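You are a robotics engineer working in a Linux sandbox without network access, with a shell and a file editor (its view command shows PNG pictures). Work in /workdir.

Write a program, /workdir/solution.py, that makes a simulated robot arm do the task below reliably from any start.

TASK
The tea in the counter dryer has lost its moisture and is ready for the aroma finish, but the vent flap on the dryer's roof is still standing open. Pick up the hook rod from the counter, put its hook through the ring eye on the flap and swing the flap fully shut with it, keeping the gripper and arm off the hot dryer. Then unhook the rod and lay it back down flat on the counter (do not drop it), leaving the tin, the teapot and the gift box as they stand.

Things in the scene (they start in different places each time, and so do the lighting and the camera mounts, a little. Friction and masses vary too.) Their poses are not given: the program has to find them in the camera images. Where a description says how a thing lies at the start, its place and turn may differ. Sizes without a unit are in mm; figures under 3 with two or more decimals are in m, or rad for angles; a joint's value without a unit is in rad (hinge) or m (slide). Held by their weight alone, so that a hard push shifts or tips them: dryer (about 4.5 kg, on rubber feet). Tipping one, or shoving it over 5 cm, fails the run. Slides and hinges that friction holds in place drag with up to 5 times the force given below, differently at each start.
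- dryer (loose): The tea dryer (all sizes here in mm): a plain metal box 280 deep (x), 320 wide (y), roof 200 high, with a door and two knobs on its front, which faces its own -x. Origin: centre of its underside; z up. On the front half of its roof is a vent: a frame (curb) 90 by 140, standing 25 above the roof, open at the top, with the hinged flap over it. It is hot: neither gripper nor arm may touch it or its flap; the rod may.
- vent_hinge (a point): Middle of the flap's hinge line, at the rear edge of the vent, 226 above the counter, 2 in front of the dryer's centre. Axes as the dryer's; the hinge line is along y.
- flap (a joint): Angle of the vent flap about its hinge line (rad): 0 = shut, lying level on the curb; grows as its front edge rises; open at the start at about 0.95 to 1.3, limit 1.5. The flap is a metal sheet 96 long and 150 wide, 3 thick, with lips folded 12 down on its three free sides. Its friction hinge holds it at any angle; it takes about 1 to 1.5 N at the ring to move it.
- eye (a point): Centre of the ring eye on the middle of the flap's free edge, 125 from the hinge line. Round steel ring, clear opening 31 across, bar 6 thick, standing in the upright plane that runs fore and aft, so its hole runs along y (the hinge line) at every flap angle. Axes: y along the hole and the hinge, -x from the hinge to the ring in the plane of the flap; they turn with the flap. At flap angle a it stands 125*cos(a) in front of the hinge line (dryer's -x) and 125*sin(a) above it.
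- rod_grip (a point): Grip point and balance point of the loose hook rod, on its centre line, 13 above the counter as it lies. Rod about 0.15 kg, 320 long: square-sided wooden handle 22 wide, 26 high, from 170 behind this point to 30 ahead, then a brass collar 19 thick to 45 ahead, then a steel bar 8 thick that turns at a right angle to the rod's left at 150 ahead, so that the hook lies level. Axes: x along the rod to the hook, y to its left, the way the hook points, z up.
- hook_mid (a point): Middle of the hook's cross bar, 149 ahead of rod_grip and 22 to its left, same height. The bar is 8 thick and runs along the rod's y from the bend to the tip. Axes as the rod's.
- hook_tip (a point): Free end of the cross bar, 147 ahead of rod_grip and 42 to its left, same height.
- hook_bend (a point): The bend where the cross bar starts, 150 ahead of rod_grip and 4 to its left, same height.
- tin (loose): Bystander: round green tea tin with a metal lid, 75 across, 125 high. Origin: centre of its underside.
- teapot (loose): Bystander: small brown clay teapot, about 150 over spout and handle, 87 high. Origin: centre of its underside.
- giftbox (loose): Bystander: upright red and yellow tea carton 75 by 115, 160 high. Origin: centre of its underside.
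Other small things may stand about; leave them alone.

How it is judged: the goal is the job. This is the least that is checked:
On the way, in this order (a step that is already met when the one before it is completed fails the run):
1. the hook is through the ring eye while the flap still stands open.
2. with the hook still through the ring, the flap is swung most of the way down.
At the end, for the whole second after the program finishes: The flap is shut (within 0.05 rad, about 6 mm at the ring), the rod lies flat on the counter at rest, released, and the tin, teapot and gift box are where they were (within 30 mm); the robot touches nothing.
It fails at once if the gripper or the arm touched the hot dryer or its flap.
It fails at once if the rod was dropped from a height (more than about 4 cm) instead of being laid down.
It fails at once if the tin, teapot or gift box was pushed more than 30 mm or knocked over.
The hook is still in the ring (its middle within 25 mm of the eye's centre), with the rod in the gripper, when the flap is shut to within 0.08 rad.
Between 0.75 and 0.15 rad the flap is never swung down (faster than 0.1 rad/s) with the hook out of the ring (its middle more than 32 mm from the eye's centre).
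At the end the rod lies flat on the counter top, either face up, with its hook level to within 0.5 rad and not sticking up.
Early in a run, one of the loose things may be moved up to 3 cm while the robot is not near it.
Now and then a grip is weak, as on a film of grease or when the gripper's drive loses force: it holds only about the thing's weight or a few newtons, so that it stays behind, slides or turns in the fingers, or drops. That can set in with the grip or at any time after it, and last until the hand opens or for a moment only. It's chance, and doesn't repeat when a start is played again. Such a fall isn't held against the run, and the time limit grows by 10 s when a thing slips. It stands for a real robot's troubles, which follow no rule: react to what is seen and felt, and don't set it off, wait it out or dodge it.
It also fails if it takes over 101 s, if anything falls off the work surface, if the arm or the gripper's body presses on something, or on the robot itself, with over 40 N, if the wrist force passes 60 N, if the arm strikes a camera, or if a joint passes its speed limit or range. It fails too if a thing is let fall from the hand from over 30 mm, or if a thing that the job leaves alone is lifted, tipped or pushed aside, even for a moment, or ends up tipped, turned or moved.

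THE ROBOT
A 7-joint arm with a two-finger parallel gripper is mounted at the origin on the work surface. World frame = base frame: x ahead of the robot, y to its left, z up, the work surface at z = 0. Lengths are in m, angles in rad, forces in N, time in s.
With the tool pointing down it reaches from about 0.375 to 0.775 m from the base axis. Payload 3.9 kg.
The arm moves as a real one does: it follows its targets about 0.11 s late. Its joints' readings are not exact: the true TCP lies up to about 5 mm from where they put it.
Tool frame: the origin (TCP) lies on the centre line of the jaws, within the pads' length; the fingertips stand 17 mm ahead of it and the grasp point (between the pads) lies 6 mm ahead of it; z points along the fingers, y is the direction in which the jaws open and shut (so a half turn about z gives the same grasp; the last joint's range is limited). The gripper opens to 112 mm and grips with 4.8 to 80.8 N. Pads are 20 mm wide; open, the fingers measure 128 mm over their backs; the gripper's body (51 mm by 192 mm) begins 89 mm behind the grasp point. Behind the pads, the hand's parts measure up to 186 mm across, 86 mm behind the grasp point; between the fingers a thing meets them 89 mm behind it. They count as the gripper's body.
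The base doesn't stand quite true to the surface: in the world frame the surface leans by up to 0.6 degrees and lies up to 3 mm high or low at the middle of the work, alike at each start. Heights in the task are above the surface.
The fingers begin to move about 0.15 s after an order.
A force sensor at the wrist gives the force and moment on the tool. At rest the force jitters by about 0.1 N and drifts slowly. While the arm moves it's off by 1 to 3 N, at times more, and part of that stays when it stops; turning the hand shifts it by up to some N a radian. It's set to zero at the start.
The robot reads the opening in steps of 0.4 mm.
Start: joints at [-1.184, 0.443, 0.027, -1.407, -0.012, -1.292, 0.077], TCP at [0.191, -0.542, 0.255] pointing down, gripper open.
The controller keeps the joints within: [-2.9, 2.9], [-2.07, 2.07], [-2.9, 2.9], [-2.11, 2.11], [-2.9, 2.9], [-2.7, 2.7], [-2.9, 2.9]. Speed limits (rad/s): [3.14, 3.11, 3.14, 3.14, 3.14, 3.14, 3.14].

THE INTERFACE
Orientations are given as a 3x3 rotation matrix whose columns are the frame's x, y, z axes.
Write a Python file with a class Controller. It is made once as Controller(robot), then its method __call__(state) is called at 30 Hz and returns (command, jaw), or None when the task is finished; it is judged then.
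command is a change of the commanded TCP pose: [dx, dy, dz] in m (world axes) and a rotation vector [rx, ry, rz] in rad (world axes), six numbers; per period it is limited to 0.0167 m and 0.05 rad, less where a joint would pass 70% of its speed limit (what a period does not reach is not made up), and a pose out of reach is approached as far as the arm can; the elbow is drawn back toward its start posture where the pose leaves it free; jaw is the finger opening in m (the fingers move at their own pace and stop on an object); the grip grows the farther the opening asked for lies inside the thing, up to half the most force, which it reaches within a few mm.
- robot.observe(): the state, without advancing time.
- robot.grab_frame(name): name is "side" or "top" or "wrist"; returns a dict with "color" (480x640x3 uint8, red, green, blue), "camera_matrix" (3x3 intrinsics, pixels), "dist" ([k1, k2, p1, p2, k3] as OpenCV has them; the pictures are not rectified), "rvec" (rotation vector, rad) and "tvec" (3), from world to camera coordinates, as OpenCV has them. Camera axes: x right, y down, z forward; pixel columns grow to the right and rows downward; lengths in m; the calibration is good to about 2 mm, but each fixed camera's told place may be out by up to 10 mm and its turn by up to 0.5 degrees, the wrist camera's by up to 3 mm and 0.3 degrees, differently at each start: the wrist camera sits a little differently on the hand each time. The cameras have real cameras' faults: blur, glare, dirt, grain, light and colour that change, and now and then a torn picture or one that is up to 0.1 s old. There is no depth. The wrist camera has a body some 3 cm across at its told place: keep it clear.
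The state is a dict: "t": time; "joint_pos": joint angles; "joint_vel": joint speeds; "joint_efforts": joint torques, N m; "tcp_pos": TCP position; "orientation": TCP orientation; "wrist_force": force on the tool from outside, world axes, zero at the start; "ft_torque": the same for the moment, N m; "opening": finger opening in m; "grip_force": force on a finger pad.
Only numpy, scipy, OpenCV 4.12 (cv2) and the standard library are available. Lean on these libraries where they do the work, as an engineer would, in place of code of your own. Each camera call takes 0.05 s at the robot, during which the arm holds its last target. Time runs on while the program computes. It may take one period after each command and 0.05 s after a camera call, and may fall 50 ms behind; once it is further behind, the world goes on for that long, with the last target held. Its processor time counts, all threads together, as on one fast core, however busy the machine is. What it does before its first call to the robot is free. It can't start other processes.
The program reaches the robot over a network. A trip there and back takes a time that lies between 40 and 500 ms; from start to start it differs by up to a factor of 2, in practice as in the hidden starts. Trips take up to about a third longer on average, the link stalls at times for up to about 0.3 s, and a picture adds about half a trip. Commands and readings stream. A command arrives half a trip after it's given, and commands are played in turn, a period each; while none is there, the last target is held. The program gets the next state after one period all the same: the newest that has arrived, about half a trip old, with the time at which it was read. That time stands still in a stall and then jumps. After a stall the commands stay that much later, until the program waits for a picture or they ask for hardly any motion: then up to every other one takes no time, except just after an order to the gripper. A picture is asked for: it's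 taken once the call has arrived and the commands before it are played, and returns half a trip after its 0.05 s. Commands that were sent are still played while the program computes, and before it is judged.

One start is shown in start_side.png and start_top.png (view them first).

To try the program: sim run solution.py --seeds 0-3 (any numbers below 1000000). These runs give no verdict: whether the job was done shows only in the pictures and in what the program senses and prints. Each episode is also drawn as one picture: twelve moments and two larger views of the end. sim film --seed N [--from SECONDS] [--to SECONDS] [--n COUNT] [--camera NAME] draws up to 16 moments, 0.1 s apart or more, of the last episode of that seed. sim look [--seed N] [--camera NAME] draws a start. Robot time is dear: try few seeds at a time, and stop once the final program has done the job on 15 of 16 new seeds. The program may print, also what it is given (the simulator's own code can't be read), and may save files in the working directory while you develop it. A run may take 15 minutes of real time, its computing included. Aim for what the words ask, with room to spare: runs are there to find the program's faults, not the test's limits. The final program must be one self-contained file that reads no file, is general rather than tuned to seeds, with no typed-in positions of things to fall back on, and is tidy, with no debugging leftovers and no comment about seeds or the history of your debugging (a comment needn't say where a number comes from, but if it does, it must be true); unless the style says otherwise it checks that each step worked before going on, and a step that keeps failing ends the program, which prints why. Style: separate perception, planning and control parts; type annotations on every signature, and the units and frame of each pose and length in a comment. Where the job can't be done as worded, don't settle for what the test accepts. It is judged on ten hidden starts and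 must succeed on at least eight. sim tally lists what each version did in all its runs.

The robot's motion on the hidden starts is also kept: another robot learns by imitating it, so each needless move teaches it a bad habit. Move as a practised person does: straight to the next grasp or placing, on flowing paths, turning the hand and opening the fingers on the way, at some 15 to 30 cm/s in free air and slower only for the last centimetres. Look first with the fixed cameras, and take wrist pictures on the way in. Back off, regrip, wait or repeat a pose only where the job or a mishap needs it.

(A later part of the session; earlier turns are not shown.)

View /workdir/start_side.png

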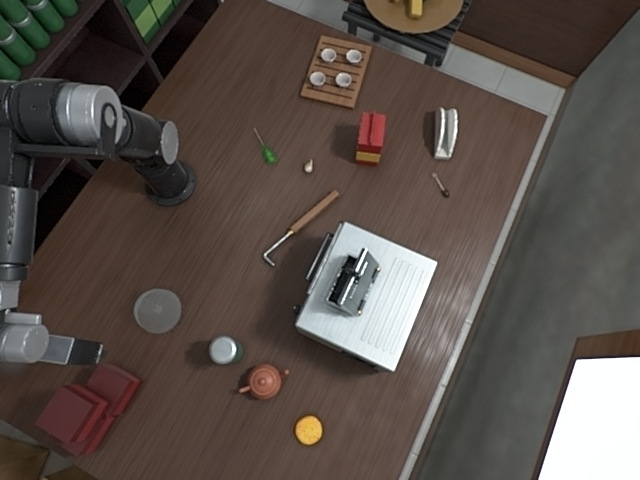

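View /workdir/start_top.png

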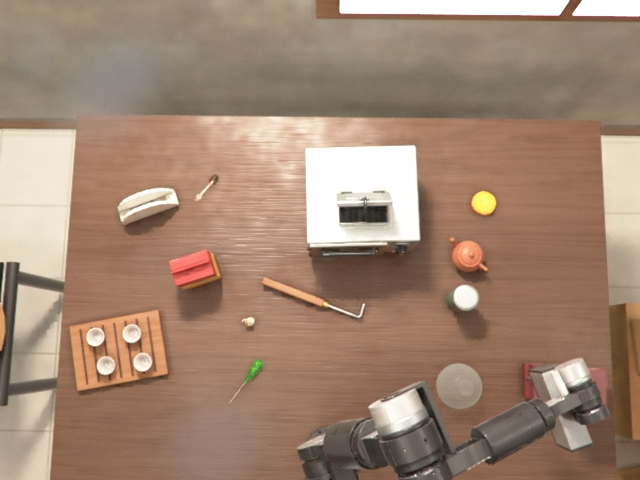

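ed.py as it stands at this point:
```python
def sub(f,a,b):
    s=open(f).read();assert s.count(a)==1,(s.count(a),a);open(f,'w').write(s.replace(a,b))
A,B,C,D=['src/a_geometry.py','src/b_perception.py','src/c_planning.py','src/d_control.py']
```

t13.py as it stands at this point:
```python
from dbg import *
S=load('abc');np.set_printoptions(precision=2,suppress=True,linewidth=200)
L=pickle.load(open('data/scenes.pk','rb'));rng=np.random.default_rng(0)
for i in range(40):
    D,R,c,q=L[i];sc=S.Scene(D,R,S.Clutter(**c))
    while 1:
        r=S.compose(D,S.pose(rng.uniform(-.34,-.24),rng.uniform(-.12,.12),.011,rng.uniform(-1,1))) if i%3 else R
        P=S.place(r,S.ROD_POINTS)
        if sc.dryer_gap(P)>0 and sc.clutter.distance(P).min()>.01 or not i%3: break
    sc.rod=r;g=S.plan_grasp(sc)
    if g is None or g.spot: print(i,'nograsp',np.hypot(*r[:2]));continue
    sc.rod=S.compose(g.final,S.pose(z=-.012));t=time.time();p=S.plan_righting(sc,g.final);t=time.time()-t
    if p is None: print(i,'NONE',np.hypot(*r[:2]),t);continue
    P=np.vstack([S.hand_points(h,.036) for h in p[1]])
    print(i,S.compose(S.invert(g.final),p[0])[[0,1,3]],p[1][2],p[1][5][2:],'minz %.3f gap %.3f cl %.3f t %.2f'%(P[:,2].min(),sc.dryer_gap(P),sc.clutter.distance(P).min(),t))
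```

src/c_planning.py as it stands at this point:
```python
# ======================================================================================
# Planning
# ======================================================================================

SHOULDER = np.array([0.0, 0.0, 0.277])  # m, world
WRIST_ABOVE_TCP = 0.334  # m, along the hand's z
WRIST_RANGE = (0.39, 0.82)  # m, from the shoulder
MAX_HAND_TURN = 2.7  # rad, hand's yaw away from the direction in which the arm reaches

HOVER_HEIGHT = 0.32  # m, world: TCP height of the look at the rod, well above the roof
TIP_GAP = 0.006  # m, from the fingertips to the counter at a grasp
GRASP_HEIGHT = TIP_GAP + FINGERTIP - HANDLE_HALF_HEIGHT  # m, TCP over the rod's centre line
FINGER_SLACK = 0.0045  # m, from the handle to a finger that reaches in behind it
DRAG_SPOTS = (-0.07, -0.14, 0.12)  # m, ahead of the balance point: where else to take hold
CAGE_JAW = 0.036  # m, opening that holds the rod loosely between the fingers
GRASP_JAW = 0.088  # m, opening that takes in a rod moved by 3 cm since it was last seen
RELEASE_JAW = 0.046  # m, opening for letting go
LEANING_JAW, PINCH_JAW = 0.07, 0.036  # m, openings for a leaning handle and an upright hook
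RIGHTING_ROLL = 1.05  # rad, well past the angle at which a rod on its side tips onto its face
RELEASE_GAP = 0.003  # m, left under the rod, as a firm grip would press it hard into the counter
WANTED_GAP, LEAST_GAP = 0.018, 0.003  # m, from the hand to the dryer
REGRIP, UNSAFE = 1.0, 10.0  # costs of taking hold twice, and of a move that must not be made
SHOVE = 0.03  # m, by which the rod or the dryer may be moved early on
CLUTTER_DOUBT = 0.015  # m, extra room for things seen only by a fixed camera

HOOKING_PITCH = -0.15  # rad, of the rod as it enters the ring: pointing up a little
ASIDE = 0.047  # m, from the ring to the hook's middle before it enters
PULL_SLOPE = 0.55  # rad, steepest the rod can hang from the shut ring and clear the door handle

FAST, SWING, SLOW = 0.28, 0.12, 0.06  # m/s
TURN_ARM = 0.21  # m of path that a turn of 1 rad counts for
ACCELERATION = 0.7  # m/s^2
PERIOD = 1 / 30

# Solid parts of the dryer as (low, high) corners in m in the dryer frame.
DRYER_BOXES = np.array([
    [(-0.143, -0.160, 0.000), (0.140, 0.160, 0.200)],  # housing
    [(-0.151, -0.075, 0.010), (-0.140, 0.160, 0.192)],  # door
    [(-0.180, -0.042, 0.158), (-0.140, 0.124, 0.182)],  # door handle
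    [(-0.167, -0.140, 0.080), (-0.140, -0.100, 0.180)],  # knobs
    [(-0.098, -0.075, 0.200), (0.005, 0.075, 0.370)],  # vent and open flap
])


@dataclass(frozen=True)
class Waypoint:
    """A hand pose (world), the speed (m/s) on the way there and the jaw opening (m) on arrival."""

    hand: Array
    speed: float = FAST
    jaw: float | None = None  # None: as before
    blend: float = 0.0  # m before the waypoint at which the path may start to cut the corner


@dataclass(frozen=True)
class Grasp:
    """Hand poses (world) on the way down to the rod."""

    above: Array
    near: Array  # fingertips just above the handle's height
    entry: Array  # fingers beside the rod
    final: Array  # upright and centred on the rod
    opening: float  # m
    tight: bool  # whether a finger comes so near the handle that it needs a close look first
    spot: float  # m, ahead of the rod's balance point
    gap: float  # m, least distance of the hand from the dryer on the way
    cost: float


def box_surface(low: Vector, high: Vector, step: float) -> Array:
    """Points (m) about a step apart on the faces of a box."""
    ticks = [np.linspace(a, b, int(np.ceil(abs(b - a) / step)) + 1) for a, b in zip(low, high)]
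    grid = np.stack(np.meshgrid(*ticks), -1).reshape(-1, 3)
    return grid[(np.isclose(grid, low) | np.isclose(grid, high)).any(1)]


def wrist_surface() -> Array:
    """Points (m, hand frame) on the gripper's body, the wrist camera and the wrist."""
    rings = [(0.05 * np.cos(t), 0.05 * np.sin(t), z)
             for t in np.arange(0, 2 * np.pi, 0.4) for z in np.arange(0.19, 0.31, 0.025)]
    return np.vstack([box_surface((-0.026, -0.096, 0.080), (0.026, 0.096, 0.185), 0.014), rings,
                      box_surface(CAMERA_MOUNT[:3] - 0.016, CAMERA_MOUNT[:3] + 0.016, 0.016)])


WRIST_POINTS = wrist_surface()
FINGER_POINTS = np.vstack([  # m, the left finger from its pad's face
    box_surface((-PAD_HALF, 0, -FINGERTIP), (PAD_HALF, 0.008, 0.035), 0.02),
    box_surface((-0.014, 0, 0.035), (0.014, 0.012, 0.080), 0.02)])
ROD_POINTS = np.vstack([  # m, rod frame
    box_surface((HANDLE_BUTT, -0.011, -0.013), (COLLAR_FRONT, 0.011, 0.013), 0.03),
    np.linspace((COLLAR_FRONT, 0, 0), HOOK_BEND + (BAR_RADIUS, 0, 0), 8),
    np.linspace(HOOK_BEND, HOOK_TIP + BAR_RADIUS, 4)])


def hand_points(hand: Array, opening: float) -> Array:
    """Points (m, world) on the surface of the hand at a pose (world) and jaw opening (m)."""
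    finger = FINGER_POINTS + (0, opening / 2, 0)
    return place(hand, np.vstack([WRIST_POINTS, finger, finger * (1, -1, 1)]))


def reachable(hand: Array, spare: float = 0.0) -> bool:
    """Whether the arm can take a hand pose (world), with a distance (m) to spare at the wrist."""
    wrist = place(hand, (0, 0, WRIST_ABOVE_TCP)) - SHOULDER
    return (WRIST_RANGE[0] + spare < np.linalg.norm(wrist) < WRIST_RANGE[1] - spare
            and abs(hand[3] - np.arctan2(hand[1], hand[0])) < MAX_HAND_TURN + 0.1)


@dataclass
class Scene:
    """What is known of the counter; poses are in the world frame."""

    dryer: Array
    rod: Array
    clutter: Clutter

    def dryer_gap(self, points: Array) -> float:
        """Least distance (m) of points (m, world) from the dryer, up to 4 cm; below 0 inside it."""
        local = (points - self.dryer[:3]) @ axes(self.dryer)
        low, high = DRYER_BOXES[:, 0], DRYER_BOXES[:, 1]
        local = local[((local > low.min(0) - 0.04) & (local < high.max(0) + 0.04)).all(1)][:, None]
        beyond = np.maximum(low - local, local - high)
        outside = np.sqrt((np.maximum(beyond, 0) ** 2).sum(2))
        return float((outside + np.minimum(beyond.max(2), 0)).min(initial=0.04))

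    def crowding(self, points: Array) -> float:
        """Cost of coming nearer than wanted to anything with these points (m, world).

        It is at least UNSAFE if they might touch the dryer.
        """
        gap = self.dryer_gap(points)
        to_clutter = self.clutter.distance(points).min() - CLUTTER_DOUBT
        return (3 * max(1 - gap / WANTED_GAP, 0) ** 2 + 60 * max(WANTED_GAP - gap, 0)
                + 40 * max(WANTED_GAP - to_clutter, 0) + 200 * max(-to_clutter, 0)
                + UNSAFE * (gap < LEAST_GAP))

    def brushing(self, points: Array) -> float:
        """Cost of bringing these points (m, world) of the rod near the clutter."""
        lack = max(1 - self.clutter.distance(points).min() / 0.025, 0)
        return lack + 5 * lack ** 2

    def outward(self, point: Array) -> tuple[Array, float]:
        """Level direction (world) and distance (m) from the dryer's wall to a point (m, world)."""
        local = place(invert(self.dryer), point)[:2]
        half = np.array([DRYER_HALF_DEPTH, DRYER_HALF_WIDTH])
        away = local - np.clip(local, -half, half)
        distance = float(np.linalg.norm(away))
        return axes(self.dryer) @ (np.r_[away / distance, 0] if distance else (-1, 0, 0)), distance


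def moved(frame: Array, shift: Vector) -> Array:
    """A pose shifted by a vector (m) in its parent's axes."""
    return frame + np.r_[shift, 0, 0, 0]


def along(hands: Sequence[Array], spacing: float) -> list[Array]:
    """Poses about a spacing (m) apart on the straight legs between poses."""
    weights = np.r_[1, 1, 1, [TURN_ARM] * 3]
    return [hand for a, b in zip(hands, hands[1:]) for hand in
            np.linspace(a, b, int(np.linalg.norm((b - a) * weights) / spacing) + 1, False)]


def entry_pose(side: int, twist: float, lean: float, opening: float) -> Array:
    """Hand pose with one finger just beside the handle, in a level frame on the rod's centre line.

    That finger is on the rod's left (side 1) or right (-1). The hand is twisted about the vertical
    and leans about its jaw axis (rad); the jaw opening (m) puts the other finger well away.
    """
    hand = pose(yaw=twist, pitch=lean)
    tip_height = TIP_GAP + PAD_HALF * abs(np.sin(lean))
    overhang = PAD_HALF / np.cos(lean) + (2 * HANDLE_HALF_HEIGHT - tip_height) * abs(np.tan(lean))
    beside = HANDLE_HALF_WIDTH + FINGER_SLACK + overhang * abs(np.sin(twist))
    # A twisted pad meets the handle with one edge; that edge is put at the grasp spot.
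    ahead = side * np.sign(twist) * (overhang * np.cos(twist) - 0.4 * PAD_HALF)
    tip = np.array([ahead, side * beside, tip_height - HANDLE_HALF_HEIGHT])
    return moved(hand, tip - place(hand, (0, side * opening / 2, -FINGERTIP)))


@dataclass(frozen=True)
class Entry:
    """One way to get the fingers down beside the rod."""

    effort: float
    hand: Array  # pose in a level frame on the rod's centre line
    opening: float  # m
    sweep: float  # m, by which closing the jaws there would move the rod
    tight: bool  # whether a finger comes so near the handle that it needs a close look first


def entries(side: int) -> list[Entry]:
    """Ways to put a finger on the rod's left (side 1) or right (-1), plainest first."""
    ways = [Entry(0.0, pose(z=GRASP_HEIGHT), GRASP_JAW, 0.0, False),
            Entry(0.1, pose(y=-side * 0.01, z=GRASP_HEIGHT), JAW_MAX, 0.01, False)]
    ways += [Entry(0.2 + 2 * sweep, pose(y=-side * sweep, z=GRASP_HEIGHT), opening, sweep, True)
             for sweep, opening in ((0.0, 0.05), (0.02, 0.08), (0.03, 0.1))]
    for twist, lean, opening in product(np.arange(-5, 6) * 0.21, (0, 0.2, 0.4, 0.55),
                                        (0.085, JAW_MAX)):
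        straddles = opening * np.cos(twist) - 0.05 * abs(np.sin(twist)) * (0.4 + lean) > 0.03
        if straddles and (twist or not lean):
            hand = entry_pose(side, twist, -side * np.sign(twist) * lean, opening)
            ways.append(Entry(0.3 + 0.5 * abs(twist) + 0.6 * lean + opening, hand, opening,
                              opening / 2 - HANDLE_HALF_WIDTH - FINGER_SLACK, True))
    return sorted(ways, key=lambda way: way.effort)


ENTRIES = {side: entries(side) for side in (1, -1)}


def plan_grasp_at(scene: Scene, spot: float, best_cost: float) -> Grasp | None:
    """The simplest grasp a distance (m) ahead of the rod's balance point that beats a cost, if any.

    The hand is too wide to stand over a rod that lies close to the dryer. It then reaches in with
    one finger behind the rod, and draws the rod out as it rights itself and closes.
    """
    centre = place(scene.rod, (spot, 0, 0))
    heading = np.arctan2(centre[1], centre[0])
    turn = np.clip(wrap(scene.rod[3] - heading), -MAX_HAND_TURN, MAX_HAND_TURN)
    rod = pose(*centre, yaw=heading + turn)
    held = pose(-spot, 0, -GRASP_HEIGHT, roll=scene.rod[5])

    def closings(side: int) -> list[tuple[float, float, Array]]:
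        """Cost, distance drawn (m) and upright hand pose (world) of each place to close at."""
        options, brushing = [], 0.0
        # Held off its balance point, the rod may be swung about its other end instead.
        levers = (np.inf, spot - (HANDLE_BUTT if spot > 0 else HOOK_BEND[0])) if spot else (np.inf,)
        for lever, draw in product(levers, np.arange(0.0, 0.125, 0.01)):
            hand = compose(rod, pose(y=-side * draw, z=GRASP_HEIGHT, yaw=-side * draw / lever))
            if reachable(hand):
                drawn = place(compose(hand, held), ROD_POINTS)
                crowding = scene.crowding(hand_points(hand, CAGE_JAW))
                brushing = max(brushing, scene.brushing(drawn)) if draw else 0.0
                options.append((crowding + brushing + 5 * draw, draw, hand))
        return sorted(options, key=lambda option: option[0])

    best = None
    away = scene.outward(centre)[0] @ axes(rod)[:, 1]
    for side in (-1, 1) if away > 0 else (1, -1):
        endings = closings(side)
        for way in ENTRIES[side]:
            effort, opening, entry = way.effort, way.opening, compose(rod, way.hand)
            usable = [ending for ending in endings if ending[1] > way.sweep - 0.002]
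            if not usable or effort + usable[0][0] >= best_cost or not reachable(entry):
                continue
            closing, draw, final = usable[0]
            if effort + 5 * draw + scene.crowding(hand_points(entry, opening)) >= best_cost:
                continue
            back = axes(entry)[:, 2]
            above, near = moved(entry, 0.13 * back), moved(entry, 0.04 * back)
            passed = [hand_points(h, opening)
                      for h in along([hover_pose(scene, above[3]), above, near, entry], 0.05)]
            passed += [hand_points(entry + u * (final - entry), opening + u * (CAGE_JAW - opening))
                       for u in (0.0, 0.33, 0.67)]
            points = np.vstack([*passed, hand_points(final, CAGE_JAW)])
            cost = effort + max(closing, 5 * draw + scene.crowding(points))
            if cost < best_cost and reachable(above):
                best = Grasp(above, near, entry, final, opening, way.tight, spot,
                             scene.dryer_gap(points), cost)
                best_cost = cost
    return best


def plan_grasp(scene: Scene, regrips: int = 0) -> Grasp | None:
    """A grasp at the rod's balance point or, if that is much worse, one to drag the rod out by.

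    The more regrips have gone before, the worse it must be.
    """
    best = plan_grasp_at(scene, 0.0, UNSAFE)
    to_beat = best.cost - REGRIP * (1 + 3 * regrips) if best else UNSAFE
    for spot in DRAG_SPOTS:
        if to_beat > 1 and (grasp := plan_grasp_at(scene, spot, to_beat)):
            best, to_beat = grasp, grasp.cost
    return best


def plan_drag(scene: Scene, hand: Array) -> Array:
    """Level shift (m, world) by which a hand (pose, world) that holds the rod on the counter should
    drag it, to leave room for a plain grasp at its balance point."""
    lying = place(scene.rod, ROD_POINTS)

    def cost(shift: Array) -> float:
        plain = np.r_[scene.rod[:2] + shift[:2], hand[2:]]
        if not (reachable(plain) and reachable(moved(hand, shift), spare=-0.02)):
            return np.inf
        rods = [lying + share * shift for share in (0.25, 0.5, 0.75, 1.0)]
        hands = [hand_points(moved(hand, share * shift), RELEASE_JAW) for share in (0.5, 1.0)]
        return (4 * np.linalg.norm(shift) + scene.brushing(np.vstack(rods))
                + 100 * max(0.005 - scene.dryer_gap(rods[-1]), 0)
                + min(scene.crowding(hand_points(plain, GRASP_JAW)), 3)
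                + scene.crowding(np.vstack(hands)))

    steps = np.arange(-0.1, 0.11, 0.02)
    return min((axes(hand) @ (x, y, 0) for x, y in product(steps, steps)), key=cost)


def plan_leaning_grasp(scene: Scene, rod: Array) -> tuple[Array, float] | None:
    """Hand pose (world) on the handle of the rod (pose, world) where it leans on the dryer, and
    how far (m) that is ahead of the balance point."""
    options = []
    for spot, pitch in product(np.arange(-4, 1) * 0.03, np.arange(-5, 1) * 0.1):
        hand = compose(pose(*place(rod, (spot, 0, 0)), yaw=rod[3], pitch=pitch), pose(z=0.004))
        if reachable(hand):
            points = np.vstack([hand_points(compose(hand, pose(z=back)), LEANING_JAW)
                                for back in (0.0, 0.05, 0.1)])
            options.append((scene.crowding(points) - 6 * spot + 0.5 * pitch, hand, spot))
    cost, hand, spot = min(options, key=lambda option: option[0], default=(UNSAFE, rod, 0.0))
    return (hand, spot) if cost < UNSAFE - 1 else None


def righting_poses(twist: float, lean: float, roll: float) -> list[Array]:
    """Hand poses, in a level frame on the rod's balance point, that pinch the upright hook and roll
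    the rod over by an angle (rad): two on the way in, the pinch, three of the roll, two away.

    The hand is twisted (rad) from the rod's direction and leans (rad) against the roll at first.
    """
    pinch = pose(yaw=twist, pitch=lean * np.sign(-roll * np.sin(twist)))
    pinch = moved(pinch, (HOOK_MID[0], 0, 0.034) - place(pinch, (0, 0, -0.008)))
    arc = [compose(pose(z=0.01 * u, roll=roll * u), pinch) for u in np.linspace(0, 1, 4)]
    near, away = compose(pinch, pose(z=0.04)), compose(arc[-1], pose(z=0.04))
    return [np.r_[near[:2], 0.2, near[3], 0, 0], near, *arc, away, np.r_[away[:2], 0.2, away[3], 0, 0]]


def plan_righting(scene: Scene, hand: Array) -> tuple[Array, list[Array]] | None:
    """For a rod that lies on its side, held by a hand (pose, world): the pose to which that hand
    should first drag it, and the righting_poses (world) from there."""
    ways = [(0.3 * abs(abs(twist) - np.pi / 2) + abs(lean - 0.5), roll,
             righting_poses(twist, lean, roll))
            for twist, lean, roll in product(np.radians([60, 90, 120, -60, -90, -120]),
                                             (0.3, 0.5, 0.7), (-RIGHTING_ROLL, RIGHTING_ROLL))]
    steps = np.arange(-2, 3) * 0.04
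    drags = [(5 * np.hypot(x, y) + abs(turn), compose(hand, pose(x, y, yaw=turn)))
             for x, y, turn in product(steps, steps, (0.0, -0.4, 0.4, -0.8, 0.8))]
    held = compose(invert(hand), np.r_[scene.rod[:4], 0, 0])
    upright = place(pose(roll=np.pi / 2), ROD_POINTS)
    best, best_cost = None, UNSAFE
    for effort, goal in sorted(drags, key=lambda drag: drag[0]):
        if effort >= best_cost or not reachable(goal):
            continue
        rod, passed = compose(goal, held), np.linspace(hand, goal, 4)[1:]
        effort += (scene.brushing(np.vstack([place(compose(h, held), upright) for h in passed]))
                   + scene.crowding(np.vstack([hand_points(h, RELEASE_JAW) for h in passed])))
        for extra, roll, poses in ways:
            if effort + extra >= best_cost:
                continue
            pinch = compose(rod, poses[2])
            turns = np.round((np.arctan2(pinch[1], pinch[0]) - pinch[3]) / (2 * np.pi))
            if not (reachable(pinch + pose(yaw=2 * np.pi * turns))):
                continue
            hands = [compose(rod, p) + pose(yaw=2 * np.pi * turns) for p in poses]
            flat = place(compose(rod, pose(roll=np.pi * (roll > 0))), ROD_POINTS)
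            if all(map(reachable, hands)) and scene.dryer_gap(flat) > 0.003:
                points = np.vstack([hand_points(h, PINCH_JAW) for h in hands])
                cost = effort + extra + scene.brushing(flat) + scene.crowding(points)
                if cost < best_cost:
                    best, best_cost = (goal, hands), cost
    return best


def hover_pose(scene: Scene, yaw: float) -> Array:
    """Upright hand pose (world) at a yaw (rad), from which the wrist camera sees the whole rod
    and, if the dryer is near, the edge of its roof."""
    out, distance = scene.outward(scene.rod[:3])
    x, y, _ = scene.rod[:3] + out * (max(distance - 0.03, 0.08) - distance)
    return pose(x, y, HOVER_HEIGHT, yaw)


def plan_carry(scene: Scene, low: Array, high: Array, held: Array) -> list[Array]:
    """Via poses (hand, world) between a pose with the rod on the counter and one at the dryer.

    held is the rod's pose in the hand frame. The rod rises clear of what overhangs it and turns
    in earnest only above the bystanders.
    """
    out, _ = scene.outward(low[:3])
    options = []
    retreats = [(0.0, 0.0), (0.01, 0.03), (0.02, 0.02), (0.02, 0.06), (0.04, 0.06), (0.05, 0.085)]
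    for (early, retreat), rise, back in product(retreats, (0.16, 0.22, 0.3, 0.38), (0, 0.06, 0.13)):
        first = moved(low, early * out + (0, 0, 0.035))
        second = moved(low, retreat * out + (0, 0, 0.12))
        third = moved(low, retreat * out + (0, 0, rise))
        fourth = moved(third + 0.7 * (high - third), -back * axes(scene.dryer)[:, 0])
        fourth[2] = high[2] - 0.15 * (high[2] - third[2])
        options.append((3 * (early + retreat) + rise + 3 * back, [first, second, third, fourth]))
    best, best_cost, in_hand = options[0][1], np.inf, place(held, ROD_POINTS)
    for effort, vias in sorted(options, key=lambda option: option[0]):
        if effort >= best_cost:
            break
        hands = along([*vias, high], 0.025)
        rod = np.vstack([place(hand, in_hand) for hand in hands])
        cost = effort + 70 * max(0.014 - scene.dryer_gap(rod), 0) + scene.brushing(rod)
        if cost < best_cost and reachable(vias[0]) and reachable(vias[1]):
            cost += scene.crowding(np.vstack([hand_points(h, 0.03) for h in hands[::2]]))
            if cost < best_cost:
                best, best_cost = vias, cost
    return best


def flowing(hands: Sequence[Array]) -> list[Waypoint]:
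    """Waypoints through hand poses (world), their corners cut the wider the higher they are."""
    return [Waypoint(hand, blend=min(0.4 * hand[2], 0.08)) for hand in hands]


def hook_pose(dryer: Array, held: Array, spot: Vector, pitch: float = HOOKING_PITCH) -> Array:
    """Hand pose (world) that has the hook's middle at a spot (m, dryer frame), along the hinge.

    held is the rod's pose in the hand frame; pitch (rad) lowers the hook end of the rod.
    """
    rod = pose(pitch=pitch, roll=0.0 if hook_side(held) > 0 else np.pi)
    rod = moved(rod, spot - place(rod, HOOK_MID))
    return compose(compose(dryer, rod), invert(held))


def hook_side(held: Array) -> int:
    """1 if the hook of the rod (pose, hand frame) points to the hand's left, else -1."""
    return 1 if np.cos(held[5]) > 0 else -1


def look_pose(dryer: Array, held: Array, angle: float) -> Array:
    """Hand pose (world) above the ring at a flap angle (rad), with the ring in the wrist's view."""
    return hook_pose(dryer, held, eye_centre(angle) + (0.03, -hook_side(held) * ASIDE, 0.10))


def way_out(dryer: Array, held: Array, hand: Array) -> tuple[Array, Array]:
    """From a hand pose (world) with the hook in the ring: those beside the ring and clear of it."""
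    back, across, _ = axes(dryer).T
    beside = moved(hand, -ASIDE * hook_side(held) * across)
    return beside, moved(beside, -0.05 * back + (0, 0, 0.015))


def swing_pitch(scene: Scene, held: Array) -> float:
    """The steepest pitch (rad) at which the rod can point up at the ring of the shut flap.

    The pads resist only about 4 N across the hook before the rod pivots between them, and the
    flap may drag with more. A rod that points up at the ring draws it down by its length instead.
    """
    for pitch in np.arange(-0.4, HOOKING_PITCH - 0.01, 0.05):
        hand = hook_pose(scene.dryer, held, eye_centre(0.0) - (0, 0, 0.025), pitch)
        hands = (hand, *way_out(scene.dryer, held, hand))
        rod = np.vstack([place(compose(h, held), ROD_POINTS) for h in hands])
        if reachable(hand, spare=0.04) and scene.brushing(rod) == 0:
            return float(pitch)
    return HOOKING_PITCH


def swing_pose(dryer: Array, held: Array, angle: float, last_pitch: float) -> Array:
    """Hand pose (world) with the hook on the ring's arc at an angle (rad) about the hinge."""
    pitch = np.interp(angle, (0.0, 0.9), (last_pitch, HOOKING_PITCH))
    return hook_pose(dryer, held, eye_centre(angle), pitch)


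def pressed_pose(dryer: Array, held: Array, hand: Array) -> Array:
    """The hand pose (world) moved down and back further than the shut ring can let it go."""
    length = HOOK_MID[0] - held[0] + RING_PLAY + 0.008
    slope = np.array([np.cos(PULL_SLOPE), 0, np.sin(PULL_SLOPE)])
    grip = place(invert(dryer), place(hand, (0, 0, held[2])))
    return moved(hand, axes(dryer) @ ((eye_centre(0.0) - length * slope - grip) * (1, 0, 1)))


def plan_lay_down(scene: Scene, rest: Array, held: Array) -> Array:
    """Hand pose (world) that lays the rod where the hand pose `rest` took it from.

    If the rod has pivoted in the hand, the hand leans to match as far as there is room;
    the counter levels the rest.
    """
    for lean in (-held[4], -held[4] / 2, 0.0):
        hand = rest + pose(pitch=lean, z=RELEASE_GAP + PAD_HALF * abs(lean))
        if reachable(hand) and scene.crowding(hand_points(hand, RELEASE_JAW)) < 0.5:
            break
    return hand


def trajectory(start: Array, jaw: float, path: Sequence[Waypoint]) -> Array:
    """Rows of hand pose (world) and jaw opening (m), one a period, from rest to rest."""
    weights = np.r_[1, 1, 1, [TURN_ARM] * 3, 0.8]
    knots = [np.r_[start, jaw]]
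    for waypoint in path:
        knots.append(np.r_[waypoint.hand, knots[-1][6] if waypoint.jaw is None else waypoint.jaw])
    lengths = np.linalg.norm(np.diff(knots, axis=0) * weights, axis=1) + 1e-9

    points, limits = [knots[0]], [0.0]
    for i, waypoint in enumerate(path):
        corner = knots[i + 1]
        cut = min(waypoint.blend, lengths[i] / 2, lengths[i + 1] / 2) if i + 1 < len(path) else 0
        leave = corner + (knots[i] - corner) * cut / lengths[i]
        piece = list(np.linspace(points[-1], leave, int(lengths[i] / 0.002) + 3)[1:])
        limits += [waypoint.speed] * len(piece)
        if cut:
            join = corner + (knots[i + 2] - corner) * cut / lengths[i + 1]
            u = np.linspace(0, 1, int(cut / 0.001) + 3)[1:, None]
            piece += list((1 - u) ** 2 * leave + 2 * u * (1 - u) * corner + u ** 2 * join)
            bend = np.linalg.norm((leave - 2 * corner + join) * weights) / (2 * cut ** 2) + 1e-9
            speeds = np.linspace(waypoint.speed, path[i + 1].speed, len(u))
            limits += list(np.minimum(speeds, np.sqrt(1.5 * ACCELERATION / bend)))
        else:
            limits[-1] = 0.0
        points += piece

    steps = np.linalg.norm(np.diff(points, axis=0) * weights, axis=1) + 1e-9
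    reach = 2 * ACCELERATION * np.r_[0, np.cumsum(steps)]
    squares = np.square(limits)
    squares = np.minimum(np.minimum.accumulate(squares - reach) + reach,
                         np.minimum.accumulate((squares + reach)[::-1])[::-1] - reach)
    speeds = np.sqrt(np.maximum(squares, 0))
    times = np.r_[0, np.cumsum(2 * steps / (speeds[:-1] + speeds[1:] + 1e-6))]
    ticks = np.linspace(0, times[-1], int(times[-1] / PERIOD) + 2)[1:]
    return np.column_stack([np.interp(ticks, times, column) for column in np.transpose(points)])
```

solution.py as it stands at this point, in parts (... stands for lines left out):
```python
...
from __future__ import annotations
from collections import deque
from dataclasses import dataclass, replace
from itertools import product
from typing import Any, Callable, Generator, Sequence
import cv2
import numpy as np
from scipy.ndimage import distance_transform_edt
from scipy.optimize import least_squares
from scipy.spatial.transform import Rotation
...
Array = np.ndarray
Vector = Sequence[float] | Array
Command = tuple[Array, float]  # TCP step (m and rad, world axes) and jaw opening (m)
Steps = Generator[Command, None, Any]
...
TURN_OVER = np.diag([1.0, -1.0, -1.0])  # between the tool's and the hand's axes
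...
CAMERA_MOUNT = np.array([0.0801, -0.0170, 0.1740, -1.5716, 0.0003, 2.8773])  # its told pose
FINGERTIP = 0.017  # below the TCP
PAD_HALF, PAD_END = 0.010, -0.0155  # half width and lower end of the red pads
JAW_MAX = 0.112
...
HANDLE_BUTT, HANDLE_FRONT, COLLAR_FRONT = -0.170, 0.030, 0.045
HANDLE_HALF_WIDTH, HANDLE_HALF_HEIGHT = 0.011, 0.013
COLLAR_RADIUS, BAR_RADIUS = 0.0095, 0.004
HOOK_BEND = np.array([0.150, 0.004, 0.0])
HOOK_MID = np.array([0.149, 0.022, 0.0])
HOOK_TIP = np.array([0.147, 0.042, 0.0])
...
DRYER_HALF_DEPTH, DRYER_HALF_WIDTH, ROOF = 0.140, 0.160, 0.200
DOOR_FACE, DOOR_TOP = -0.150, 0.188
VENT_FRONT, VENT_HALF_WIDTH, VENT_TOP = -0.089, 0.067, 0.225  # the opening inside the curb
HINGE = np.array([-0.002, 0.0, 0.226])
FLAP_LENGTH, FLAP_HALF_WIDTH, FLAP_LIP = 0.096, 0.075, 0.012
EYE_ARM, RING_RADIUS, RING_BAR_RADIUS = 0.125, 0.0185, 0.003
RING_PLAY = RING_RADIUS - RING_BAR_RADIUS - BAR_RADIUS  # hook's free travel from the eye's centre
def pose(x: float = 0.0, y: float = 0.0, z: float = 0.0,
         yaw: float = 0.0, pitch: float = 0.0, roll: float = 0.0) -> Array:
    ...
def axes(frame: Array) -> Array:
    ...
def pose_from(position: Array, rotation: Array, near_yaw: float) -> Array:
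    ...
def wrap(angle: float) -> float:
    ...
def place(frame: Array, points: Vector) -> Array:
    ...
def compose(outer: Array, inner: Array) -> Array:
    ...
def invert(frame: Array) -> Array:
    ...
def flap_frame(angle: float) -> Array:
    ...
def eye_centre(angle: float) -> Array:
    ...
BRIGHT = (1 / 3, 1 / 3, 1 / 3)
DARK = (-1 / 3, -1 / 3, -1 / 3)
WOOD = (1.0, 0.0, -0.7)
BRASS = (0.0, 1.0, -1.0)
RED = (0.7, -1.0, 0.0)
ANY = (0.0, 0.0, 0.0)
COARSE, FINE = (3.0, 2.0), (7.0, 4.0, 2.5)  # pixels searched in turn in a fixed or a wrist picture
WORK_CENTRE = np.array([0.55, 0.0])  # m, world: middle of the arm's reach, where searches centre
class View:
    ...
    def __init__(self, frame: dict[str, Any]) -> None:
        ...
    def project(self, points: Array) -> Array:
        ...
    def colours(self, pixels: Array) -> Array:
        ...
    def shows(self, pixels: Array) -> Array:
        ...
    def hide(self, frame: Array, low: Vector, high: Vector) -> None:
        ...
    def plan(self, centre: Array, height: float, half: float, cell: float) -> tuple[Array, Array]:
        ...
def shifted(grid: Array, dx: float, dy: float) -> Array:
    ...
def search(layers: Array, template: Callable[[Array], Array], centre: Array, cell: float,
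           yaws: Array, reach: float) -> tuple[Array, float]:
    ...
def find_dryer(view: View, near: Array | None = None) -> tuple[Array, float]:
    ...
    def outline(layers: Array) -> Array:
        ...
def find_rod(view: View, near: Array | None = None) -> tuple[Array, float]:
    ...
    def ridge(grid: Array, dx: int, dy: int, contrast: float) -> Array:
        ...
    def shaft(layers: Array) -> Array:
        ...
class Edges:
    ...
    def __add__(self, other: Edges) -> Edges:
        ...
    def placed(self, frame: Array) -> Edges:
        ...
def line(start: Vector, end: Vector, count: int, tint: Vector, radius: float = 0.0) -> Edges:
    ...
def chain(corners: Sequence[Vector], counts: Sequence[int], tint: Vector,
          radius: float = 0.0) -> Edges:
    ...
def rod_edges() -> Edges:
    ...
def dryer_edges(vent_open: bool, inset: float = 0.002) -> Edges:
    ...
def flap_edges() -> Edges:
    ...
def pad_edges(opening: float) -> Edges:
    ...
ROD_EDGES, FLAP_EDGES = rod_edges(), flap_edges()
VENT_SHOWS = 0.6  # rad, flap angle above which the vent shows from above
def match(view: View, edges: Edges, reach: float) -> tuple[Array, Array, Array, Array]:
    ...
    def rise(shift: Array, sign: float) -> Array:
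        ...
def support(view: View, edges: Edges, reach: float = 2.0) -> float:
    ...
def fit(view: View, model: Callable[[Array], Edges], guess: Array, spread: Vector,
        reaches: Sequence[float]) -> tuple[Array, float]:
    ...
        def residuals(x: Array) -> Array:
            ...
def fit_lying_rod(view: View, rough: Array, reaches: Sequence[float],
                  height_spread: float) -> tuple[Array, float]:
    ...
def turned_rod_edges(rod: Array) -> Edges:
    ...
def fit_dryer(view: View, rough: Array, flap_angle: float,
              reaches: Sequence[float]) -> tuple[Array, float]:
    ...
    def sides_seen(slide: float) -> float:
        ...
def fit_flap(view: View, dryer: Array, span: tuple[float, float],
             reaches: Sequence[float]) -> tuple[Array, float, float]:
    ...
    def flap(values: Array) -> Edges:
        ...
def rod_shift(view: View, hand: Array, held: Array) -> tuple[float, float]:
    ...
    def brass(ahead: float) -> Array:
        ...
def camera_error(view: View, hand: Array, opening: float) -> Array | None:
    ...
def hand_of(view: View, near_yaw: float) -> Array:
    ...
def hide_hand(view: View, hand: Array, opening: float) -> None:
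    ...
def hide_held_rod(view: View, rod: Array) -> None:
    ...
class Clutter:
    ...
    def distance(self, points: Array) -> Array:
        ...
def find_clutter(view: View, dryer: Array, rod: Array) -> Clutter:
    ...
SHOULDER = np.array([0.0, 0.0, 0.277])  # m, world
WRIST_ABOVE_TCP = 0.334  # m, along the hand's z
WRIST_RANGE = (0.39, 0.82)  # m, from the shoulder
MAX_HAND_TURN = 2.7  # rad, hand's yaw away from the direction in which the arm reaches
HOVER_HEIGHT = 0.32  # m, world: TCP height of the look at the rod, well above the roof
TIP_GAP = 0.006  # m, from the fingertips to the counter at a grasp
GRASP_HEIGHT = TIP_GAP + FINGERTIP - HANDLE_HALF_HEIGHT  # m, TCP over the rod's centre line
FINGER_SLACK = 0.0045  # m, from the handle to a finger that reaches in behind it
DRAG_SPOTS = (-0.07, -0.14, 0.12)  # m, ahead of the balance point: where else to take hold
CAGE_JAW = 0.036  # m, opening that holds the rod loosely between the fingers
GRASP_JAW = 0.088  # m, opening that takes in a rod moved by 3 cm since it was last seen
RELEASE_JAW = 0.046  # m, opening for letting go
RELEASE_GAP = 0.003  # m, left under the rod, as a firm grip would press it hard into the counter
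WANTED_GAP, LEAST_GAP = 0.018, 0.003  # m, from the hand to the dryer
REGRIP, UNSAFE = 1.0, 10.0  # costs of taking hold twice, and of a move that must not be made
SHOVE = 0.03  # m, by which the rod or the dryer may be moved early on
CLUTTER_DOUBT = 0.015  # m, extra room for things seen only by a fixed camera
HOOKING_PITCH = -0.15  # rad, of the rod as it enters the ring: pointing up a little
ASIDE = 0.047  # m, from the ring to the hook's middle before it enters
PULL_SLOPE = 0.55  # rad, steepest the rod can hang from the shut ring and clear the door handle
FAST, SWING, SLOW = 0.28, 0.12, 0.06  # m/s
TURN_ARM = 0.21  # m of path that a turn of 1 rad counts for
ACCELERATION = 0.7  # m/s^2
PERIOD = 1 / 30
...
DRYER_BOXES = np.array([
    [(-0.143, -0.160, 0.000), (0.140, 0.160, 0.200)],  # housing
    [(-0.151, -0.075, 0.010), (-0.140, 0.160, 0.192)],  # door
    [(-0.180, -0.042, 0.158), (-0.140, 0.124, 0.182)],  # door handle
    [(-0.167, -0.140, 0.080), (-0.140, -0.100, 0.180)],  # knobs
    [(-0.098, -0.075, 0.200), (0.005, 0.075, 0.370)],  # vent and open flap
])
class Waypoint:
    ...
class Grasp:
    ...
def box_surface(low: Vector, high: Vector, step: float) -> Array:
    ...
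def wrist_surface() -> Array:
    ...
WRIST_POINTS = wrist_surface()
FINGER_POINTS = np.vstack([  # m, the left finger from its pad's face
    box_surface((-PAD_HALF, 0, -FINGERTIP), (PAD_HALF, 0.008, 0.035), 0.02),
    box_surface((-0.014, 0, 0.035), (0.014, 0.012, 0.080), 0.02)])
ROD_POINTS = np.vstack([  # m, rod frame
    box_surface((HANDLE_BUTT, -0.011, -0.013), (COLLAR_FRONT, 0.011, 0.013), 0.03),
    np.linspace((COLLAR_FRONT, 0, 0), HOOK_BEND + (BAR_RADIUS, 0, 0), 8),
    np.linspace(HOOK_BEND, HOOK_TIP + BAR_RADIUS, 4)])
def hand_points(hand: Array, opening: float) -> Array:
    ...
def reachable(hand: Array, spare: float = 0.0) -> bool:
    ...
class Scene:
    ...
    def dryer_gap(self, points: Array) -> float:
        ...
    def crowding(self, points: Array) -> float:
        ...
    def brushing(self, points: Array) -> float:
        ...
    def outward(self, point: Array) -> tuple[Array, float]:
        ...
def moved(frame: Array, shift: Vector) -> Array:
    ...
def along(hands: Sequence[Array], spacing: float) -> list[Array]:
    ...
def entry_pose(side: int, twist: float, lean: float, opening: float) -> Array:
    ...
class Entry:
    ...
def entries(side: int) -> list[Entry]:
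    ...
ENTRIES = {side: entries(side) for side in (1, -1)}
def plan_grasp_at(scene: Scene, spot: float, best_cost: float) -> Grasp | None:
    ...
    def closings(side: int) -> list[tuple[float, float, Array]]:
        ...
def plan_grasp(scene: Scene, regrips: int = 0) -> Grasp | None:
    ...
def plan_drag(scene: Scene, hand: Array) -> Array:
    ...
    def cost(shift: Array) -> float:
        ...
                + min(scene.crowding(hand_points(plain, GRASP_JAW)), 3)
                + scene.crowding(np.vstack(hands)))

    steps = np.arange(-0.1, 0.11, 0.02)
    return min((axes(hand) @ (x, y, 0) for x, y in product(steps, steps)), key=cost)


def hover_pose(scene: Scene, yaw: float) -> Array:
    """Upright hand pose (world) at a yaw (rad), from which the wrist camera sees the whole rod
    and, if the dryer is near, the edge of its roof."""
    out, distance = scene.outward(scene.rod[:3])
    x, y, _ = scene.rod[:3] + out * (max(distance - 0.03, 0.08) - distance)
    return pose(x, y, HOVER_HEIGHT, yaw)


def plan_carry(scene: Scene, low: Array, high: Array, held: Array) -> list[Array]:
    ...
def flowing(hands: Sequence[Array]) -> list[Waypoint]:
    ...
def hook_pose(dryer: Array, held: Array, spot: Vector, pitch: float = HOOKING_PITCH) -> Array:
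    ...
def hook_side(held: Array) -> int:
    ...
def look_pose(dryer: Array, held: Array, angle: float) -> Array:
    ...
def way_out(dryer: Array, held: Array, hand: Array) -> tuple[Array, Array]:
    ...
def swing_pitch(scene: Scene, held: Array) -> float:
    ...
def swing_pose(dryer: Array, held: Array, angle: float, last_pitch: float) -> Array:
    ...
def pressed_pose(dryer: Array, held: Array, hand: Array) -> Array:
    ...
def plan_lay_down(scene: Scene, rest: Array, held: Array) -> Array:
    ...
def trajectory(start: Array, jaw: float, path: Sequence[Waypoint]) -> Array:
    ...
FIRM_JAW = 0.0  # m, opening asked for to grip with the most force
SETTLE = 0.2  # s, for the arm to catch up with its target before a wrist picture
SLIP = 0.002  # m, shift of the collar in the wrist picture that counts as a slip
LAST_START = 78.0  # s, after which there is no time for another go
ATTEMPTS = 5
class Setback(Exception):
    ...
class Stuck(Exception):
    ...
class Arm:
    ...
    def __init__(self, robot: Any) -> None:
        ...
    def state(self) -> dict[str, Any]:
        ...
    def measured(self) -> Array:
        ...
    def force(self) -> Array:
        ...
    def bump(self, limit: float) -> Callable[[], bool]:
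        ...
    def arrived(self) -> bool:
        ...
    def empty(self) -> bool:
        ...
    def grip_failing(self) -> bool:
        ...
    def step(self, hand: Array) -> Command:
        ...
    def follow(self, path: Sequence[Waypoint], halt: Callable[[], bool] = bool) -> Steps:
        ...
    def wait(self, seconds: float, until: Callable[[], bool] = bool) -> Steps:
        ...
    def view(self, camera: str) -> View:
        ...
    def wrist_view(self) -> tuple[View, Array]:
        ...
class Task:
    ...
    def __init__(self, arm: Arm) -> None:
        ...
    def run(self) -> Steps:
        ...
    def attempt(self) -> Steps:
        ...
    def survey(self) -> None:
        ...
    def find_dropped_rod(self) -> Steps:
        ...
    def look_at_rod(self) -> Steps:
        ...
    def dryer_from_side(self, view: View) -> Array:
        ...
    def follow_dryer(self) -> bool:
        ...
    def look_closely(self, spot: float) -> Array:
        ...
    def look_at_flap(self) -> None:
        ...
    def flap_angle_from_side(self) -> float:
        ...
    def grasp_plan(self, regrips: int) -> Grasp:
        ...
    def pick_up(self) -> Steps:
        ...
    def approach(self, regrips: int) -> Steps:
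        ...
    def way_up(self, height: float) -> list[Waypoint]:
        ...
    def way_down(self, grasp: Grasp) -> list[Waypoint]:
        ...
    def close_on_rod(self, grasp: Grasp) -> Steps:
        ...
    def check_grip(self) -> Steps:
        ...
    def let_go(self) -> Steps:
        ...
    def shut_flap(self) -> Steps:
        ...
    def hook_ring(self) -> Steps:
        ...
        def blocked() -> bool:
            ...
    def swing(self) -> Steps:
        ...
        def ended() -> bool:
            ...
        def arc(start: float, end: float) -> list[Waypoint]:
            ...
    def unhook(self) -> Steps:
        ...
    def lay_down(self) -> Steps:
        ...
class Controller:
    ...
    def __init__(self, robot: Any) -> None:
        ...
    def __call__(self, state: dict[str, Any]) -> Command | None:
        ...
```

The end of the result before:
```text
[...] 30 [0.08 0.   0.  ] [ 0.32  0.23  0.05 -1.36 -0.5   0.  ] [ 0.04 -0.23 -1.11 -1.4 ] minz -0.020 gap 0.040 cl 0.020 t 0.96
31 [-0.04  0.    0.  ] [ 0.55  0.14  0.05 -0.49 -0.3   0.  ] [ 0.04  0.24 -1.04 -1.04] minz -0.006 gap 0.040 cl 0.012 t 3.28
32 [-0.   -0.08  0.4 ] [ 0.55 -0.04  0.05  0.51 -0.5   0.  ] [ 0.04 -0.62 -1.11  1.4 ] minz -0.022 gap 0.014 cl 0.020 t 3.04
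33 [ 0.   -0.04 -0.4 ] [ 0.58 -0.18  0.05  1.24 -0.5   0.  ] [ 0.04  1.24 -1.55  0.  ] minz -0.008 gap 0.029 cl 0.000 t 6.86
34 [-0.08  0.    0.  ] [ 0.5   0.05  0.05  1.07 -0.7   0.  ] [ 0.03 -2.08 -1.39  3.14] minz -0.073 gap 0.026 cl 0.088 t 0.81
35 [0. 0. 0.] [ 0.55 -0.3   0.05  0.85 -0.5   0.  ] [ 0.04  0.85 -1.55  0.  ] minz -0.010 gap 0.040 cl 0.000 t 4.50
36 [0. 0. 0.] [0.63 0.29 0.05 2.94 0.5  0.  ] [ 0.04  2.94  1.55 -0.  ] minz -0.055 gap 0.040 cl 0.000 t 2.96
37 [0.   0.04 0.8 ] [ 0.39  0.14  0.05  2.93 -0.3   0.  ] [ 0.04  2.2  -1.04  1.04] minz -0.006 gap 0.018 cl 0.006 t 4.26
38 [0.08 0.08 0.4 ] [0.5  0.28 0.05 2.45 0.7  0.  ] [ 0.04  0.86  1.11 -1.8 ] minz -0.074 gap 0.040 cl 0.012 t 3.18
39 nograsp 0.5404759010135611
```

```bash
cd /workdir && python3 - <<'E'
from ed import *
sub(C,"np.sign(-roll * np.sin(twist))","np.sign(roll * twist)")
sub(C,"    best, best_cost = None, UNSAFE\n    for effort, goal","    best, best_cost = None, UNSAFE\n    for effort, goal")
sub(C,"        if effort >= best_cost or not reachable(goal):\n            continue\n","        if effort >= best_cost or best_cost < 1.5 or not reachable(goal, spare=-0.02):\n            continue\n")
E
python3 t13.py
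```

```text
0 nograsp 0.5415646824026071
1 [ 0.  -0.  -0.4] [ 0.53 -0.12  0.05  1.05 -0.7   0.  ] [0.04 0.94 0.26 0.46] minz 0.014 gap 0.021 cl 0.021 t 1.13
2 [-0.08  0.    0.  ] [0.5  0.17 0.05 2.64 0.7  0.  ] [ 0.04  2.52 -0.26 -0.46] minz 0.014 gap 0.019 cl 0.038 t 1.14
3 [-0.08 -0.08  0.  ] [ 0.46 -0.18  0.05  0.6   0.3   0.  ] [ 0.04  0.6  -0.75  0.  ] minz 0.025 gap 0.015 cl 0.018 t 6.13
4 NONE 0.4124648678042322 3.4249534606933594
5 [-0.04  0.08  0.  ] [ 0.52  0.13  0.05  2.96 -0.3   0.  ] [0.04 3.05 0.61 0.56] minz 0.013 gap 0.034 cl 0.032 t 0.99
6 [-0.08  0.    0.  ] [ 0.48  0.11  0.05  2.4  -0.3   0.  ] [0.04 2.4  0.75 0.  ] minz 0.025 gap 0.036 cl 0.032 t 0.47
7 [-0.08  0.04  0.  ] [0.5  0.28 0.05 2.46 0.7  0.  ] [ 0.04  2.34 -0.26 -0.46] minz 0.014 gap 0.028 cl 0.022 t 1.71
8 [ 0.08 -0.08 -0.4 ] [ 0.5  -0.08  0.05 -2.21  0.7   0.  ] [ 0.04 -2.32 -0.26 -0.46] minz 0.014 gap 0.003 cl 0.032 t 3.97
9 nograsp 0.5630680102012328
10 [-0.08 -0.08  0.4 ] [ 0.54 -0.12  0.05  1.08 -0.5   0.  ] [ 0.04  1.1   0.43 -0.5 ] minz 0.013 gap 0.009 cl 0.039 t 7.17
11 [0.   0.04 0.  ] [ 0.55  0.11  0.05  2.14 -0.3   0.  ] [0.04 2.14 0.75 0.  ] minz 0.023 gap 0.016 cl 0.022 t 0.49
12 [0.08 0.   0.  ] [ 0.75 -0.09  0.05 -1.69 -0.3   0.  ] [ 0.04 -1.69  0.75  0.  ] minz 0.025 gap 0.018 cl 0.031 t 1.20
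13 [-0.08  0.04  0.  ] [ 0.47  0.22  0.05  2.4  -0.3   0.  ] [0.04 2.4  0.75 0.  ] minz 0.023 gap 0.017 cl 0.043 t 1.31
14 [-0.08  0.08  0.  ] [ 0.51  0.07  0.05  2.84 -0.3   0.  ] [0.04 2.93 0.61 0.56] minz 0.013 gap 0.026 cl 0.028 t 1.61
15 [-0.08 -0.   -0.8 ] [ 0.52 -0.25  0.05 -1.9   0.3   0.  ] [ 0.04 -1.8  -0.61 -0.56] minz 0.015 gap 0.006 cl 0.014 t 8.20
16 NONE 0.43110056035278577 4.098358392715454
17 [-0.04 -0.    0.4 ] [ 0.56  0.16  0.05  2.71 -0.3   0.  ] [0.04 2.71 0.75 0.  ] minz 0.023 gap 0.016 cl 0.022 t 1.69
18 [-0.04 -0.04  0.  ] [ 0.5  -0.1   0.05 -2.    0.7   0.  ] [ 0.04 -2.12 -0.26 -0.46] minz 0.016 gap 0.014 cl 0.026 t 0.36
19 [ 0.  -0.   0.4] [ 0.55  0.17  0.05  2.62 -0.3   0.  ] [0.04 2.62 0.75 0.  ] minz 0.023 gap 0.019 cl 0.025 t 1.18
20 [-0.08 -0.04 -0.8 ] [ 0.51 -0.05  0.05 -2.79 -0.3   0.  ] [ 0.04 -2.89  0.61 -0.56] minz 0.013 gap 0.022 cl 0.058 t 7.39
21 nograsp 0.5891208169597061
22 [ 0.04 -0.08 -0.4 ] [ 0.42 -0.21  0.05 -0.19  0.3   0.  ] [ 0.04 -0.28 -0.61  0.56] minz 0.013 gap 0.015 cl 0.020 t 5.49
23 [ 0.04 -0.04  0.  ] [ 0.52 -0.18  0.05 -2.69 -0.3   0.  ] [ 0.04 -2.69  0.75  0.  ] minz 0.023 gap 0.022 cl 0.043 t 0.79
24 nograsp 0.5364781189494062
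25 [-0.08 -0.    0.  ] [ 0.5  -0.16  0.05  1.88  0.7   0.  ] [ 0.04  1.76 -0.26 -0.46] minz 0.014 gap 0.018 cl 0.019 t 1.51
26 [0.  0.  0.4] [ 0.55  0.1   0.05  2.61 -0.3   0.  ] [0.04 2.61 0.75 0.  ] minz 0.023 gap 0.014 cl 0.052 t 1.28
27 [-0.08  0.04  0.4 ] [ 0.53  0.25  0.05  2.92 -0.7   0.  ] [ 0.04  3.03  0.26 -0.46] minz 0.016 gap 0.040 cl 0.020 t 2.99
28 nograsp 0.47007994623948507
29 [0.04 0.04 0.4 ] [0.47 0.24 0.05 2.29 0.5  0.  ] [ 0.04  2.31 -0.43  0.5 ] minz 0.013 gap 0.009 cl 0.005 t 2.43
30 [-0.04 -0.04  0.  ] [0.45 0.23 0.05 0.73 0.3  0.  ] [ 0.04  0.63 -0.61  0.56] minz 0.015 gap 0.018 cl 0.015 t 1.15
31 [0.  0.  0.4] [ 0.54  0.2   0.05  2.   -0.3   0.  ] [ 0.04  1.9   0.61 -0.56] minz 0.013 gap 0.035 cl 0.026 t 1.29
32 [-0.08 -0.08  0.8 ] [0.52 0.09 0.05 1.96 0.7  0.  ] [ 0.04  1.84 -0.26 -0.46] minz 0.014 gap 0.018 cl 0.068 t 5.64
33 [-0.08 -0.08 -0.4 ] [ 0.51 -0.22  0.05 -1.9  -0.3   0.  ] [ 0.04 -1.9   0.75  0.  ] minz 0.025 gap 0.030 cl 0.000 t 7.68
34 [-0.   -0.08 -0.8 ] [ 0.44 -0.13  0.05 -2.35  0.7   0.  ] [ 0.04 -2.47 -0.26 -0.46] minz 0.014 gap 0.015 cl 0.059 t 6.40
35 [-0.08  0.    0.  ] [ 0.49 -0.24  0.05 -2.82 -0.3   0.  ] [ 0.04 -2.91  0.61 -0.56] minz 0.013 gap 0.025 cl 0.000 t 4.80
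36 [ 0.04 -0.   -0.4 ] [ 0.7   0.3   0.05 -1.12  0.7   0.  ] [ 0.04 -1.   -0.26  0.46] minz 0.016 gap 0.022 cl 0.020 t 0.77
37 [ 0.  -0.   0.4] [0.47 0.13 0.05 2.53 0.5  0.  ] [ 0.04  2.55 -0.43  0.5 ] minz 0.013 gap 0.011 cl 0.025 t 3.09
38 [-0.04  0.04  0.4 ] [0.47 0.16 0.05 2.45 0.7  0.  ] [ 0.04  2.56 -0.26  0.46] minz 0.014 gap 0.013 cl 0.013 t 3.80
39 nograsp 0.5404759010135611
```

```bash
cd /workdir && python3 - <<'E'
from ed import *
s=open(C).read()
a=s.index('def righting_poses(');b=s.index('def hover_pose(')
sub(C,s[a:b],'''def righting_poses(twist: float, lean: float, roll: float) -> list[Array]:
    """Hand poses, in a level frame on the rod's balance point, that pinch the upright hook and roll
    the rod over by an angle (rad): two on the way in, the pinch, three of the roll, two away.

    The hand is twisted (rad) from the rod's direction and leans (rad) against the roll at first.
    """
    pinch = pose(yaw=twist, pitch=lean * np.sign(roll * twist))
    pinch = moved(pinch, (HOOK_MID[0], 0, 0.034) - place(pinch, (0, 0, -0.008)))
    arc = [compose(pose(z=0.01 * u, roll=roll * u), pinch) for u in np.linspace(0, 1, 4)]
    near, away = compose(pinch, pose(z=0.04)), compose(arc[-1], pose(z=0.04))
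    return [pose(*near[:2], 0.2, near[3]), near, *arc, away, pose(*away[:2], 0.2, away[3])]


RIGHTINGS = [(roll, righting_poses(twist, lean, roll)) for twist, lean, roll in product(
    np.radians([90, -90, 60, -60, 120, -120]), (0.5, 0.3, 0.7), (-RIGHTING_ROLL, RIGHTING_ROLL))]


def plan_roll(scene: Scene, rod: Array, best_cost: float) -> tuple[list[Array], float] | None:
    """The righting_poses (world) for a rod at a level pose (world), if any beat a cost; and theirs."""
    best = None
    hook = place(rod, HOOK_MID)
    for roll, poses in RIGHTINGS:
        turn = rod[3] + poses[2][3] - np.arctan2(hook[1], hook[0])
        frame = rod + pose(yaw=wrap(turn) - turn)
        flat = place(compose(rod, pose(roll=np.pi * (roll > 0))), ROD_POINTS)
        cost, hands = scene.brushing(flat) + UNSAFE * (scene.dryer_gap(flat) < LEAST_GAP), {}
        for i in (5, 2, 6, 1, 0, 7, 3, 4):  # the most telling poses first
            if cost < best_cost:
                hands[i] = compose(frame, poses[i])
                points = hand_points(hands[i], PINCH_JAW)
                cost += scene.crowding(points) / 2 if reachable(hands[i]) else UNSAFE
        if cost < best_cost - 0.05:
            best = ([hands[i] for i in sorted(hands)], best_cost := cost)
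    return best


def plan_righting(scene: Scene, hand: Array) -> tuple[Array, list[Array]] | None:
    """For a rod that lies on its side, held by a hand (pose, world): the pose to which that hand
    should first drag it, and the righting_poses (world) from there."""
    steps = np.arange(-2, 3) * 0.05
    drags = [(5 * np.hypot(x, y) + abs(turn), compose(hand, pose(x, y, yaw=turn)))
             for x, y, turn in product(steps, steps, (0.0, -0.45, 0.45, -0.9, 0.9))]
    held = compose(invert(hand), pose(*scene.rod[:4]))
    upright = place(compose(held, pose(roll=np.pi / 2)), ROD_POINTS)
    best, best_cost = None, UNSAFE / 2
    for effort, goal in sorted(drags, key=lambda drag: drag[0]):
        if effort < best_cost - 0.5 and reachable(goal, spare=-0.02):
            passed = np.linspace(hand, goal, 4)[1:]
            effort += (scene.brushing(np.vstack([place(h, upright) for h in passed]))
                       + scene.crowding(np.vstack([hand_points(h, RELEASE_JAW) for h in passed])))
            if effort < best_cost and (roll := plan_roll(scene, compose(goal, held),
                                                         best_cost - effort)):
                best, best_cost = (goal, roll[0]), effort + roll[1]
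    return best


''')
E
python3 t13.py | cut -c1-200 | awk '{print $1,$2,$(NF-6),$(NF-4),$(NF-2),$NF}' 2>/dev/null| column -c 160; python3 t13.py | grep -c NONE
```

```text
4
bash: column: command not found
```

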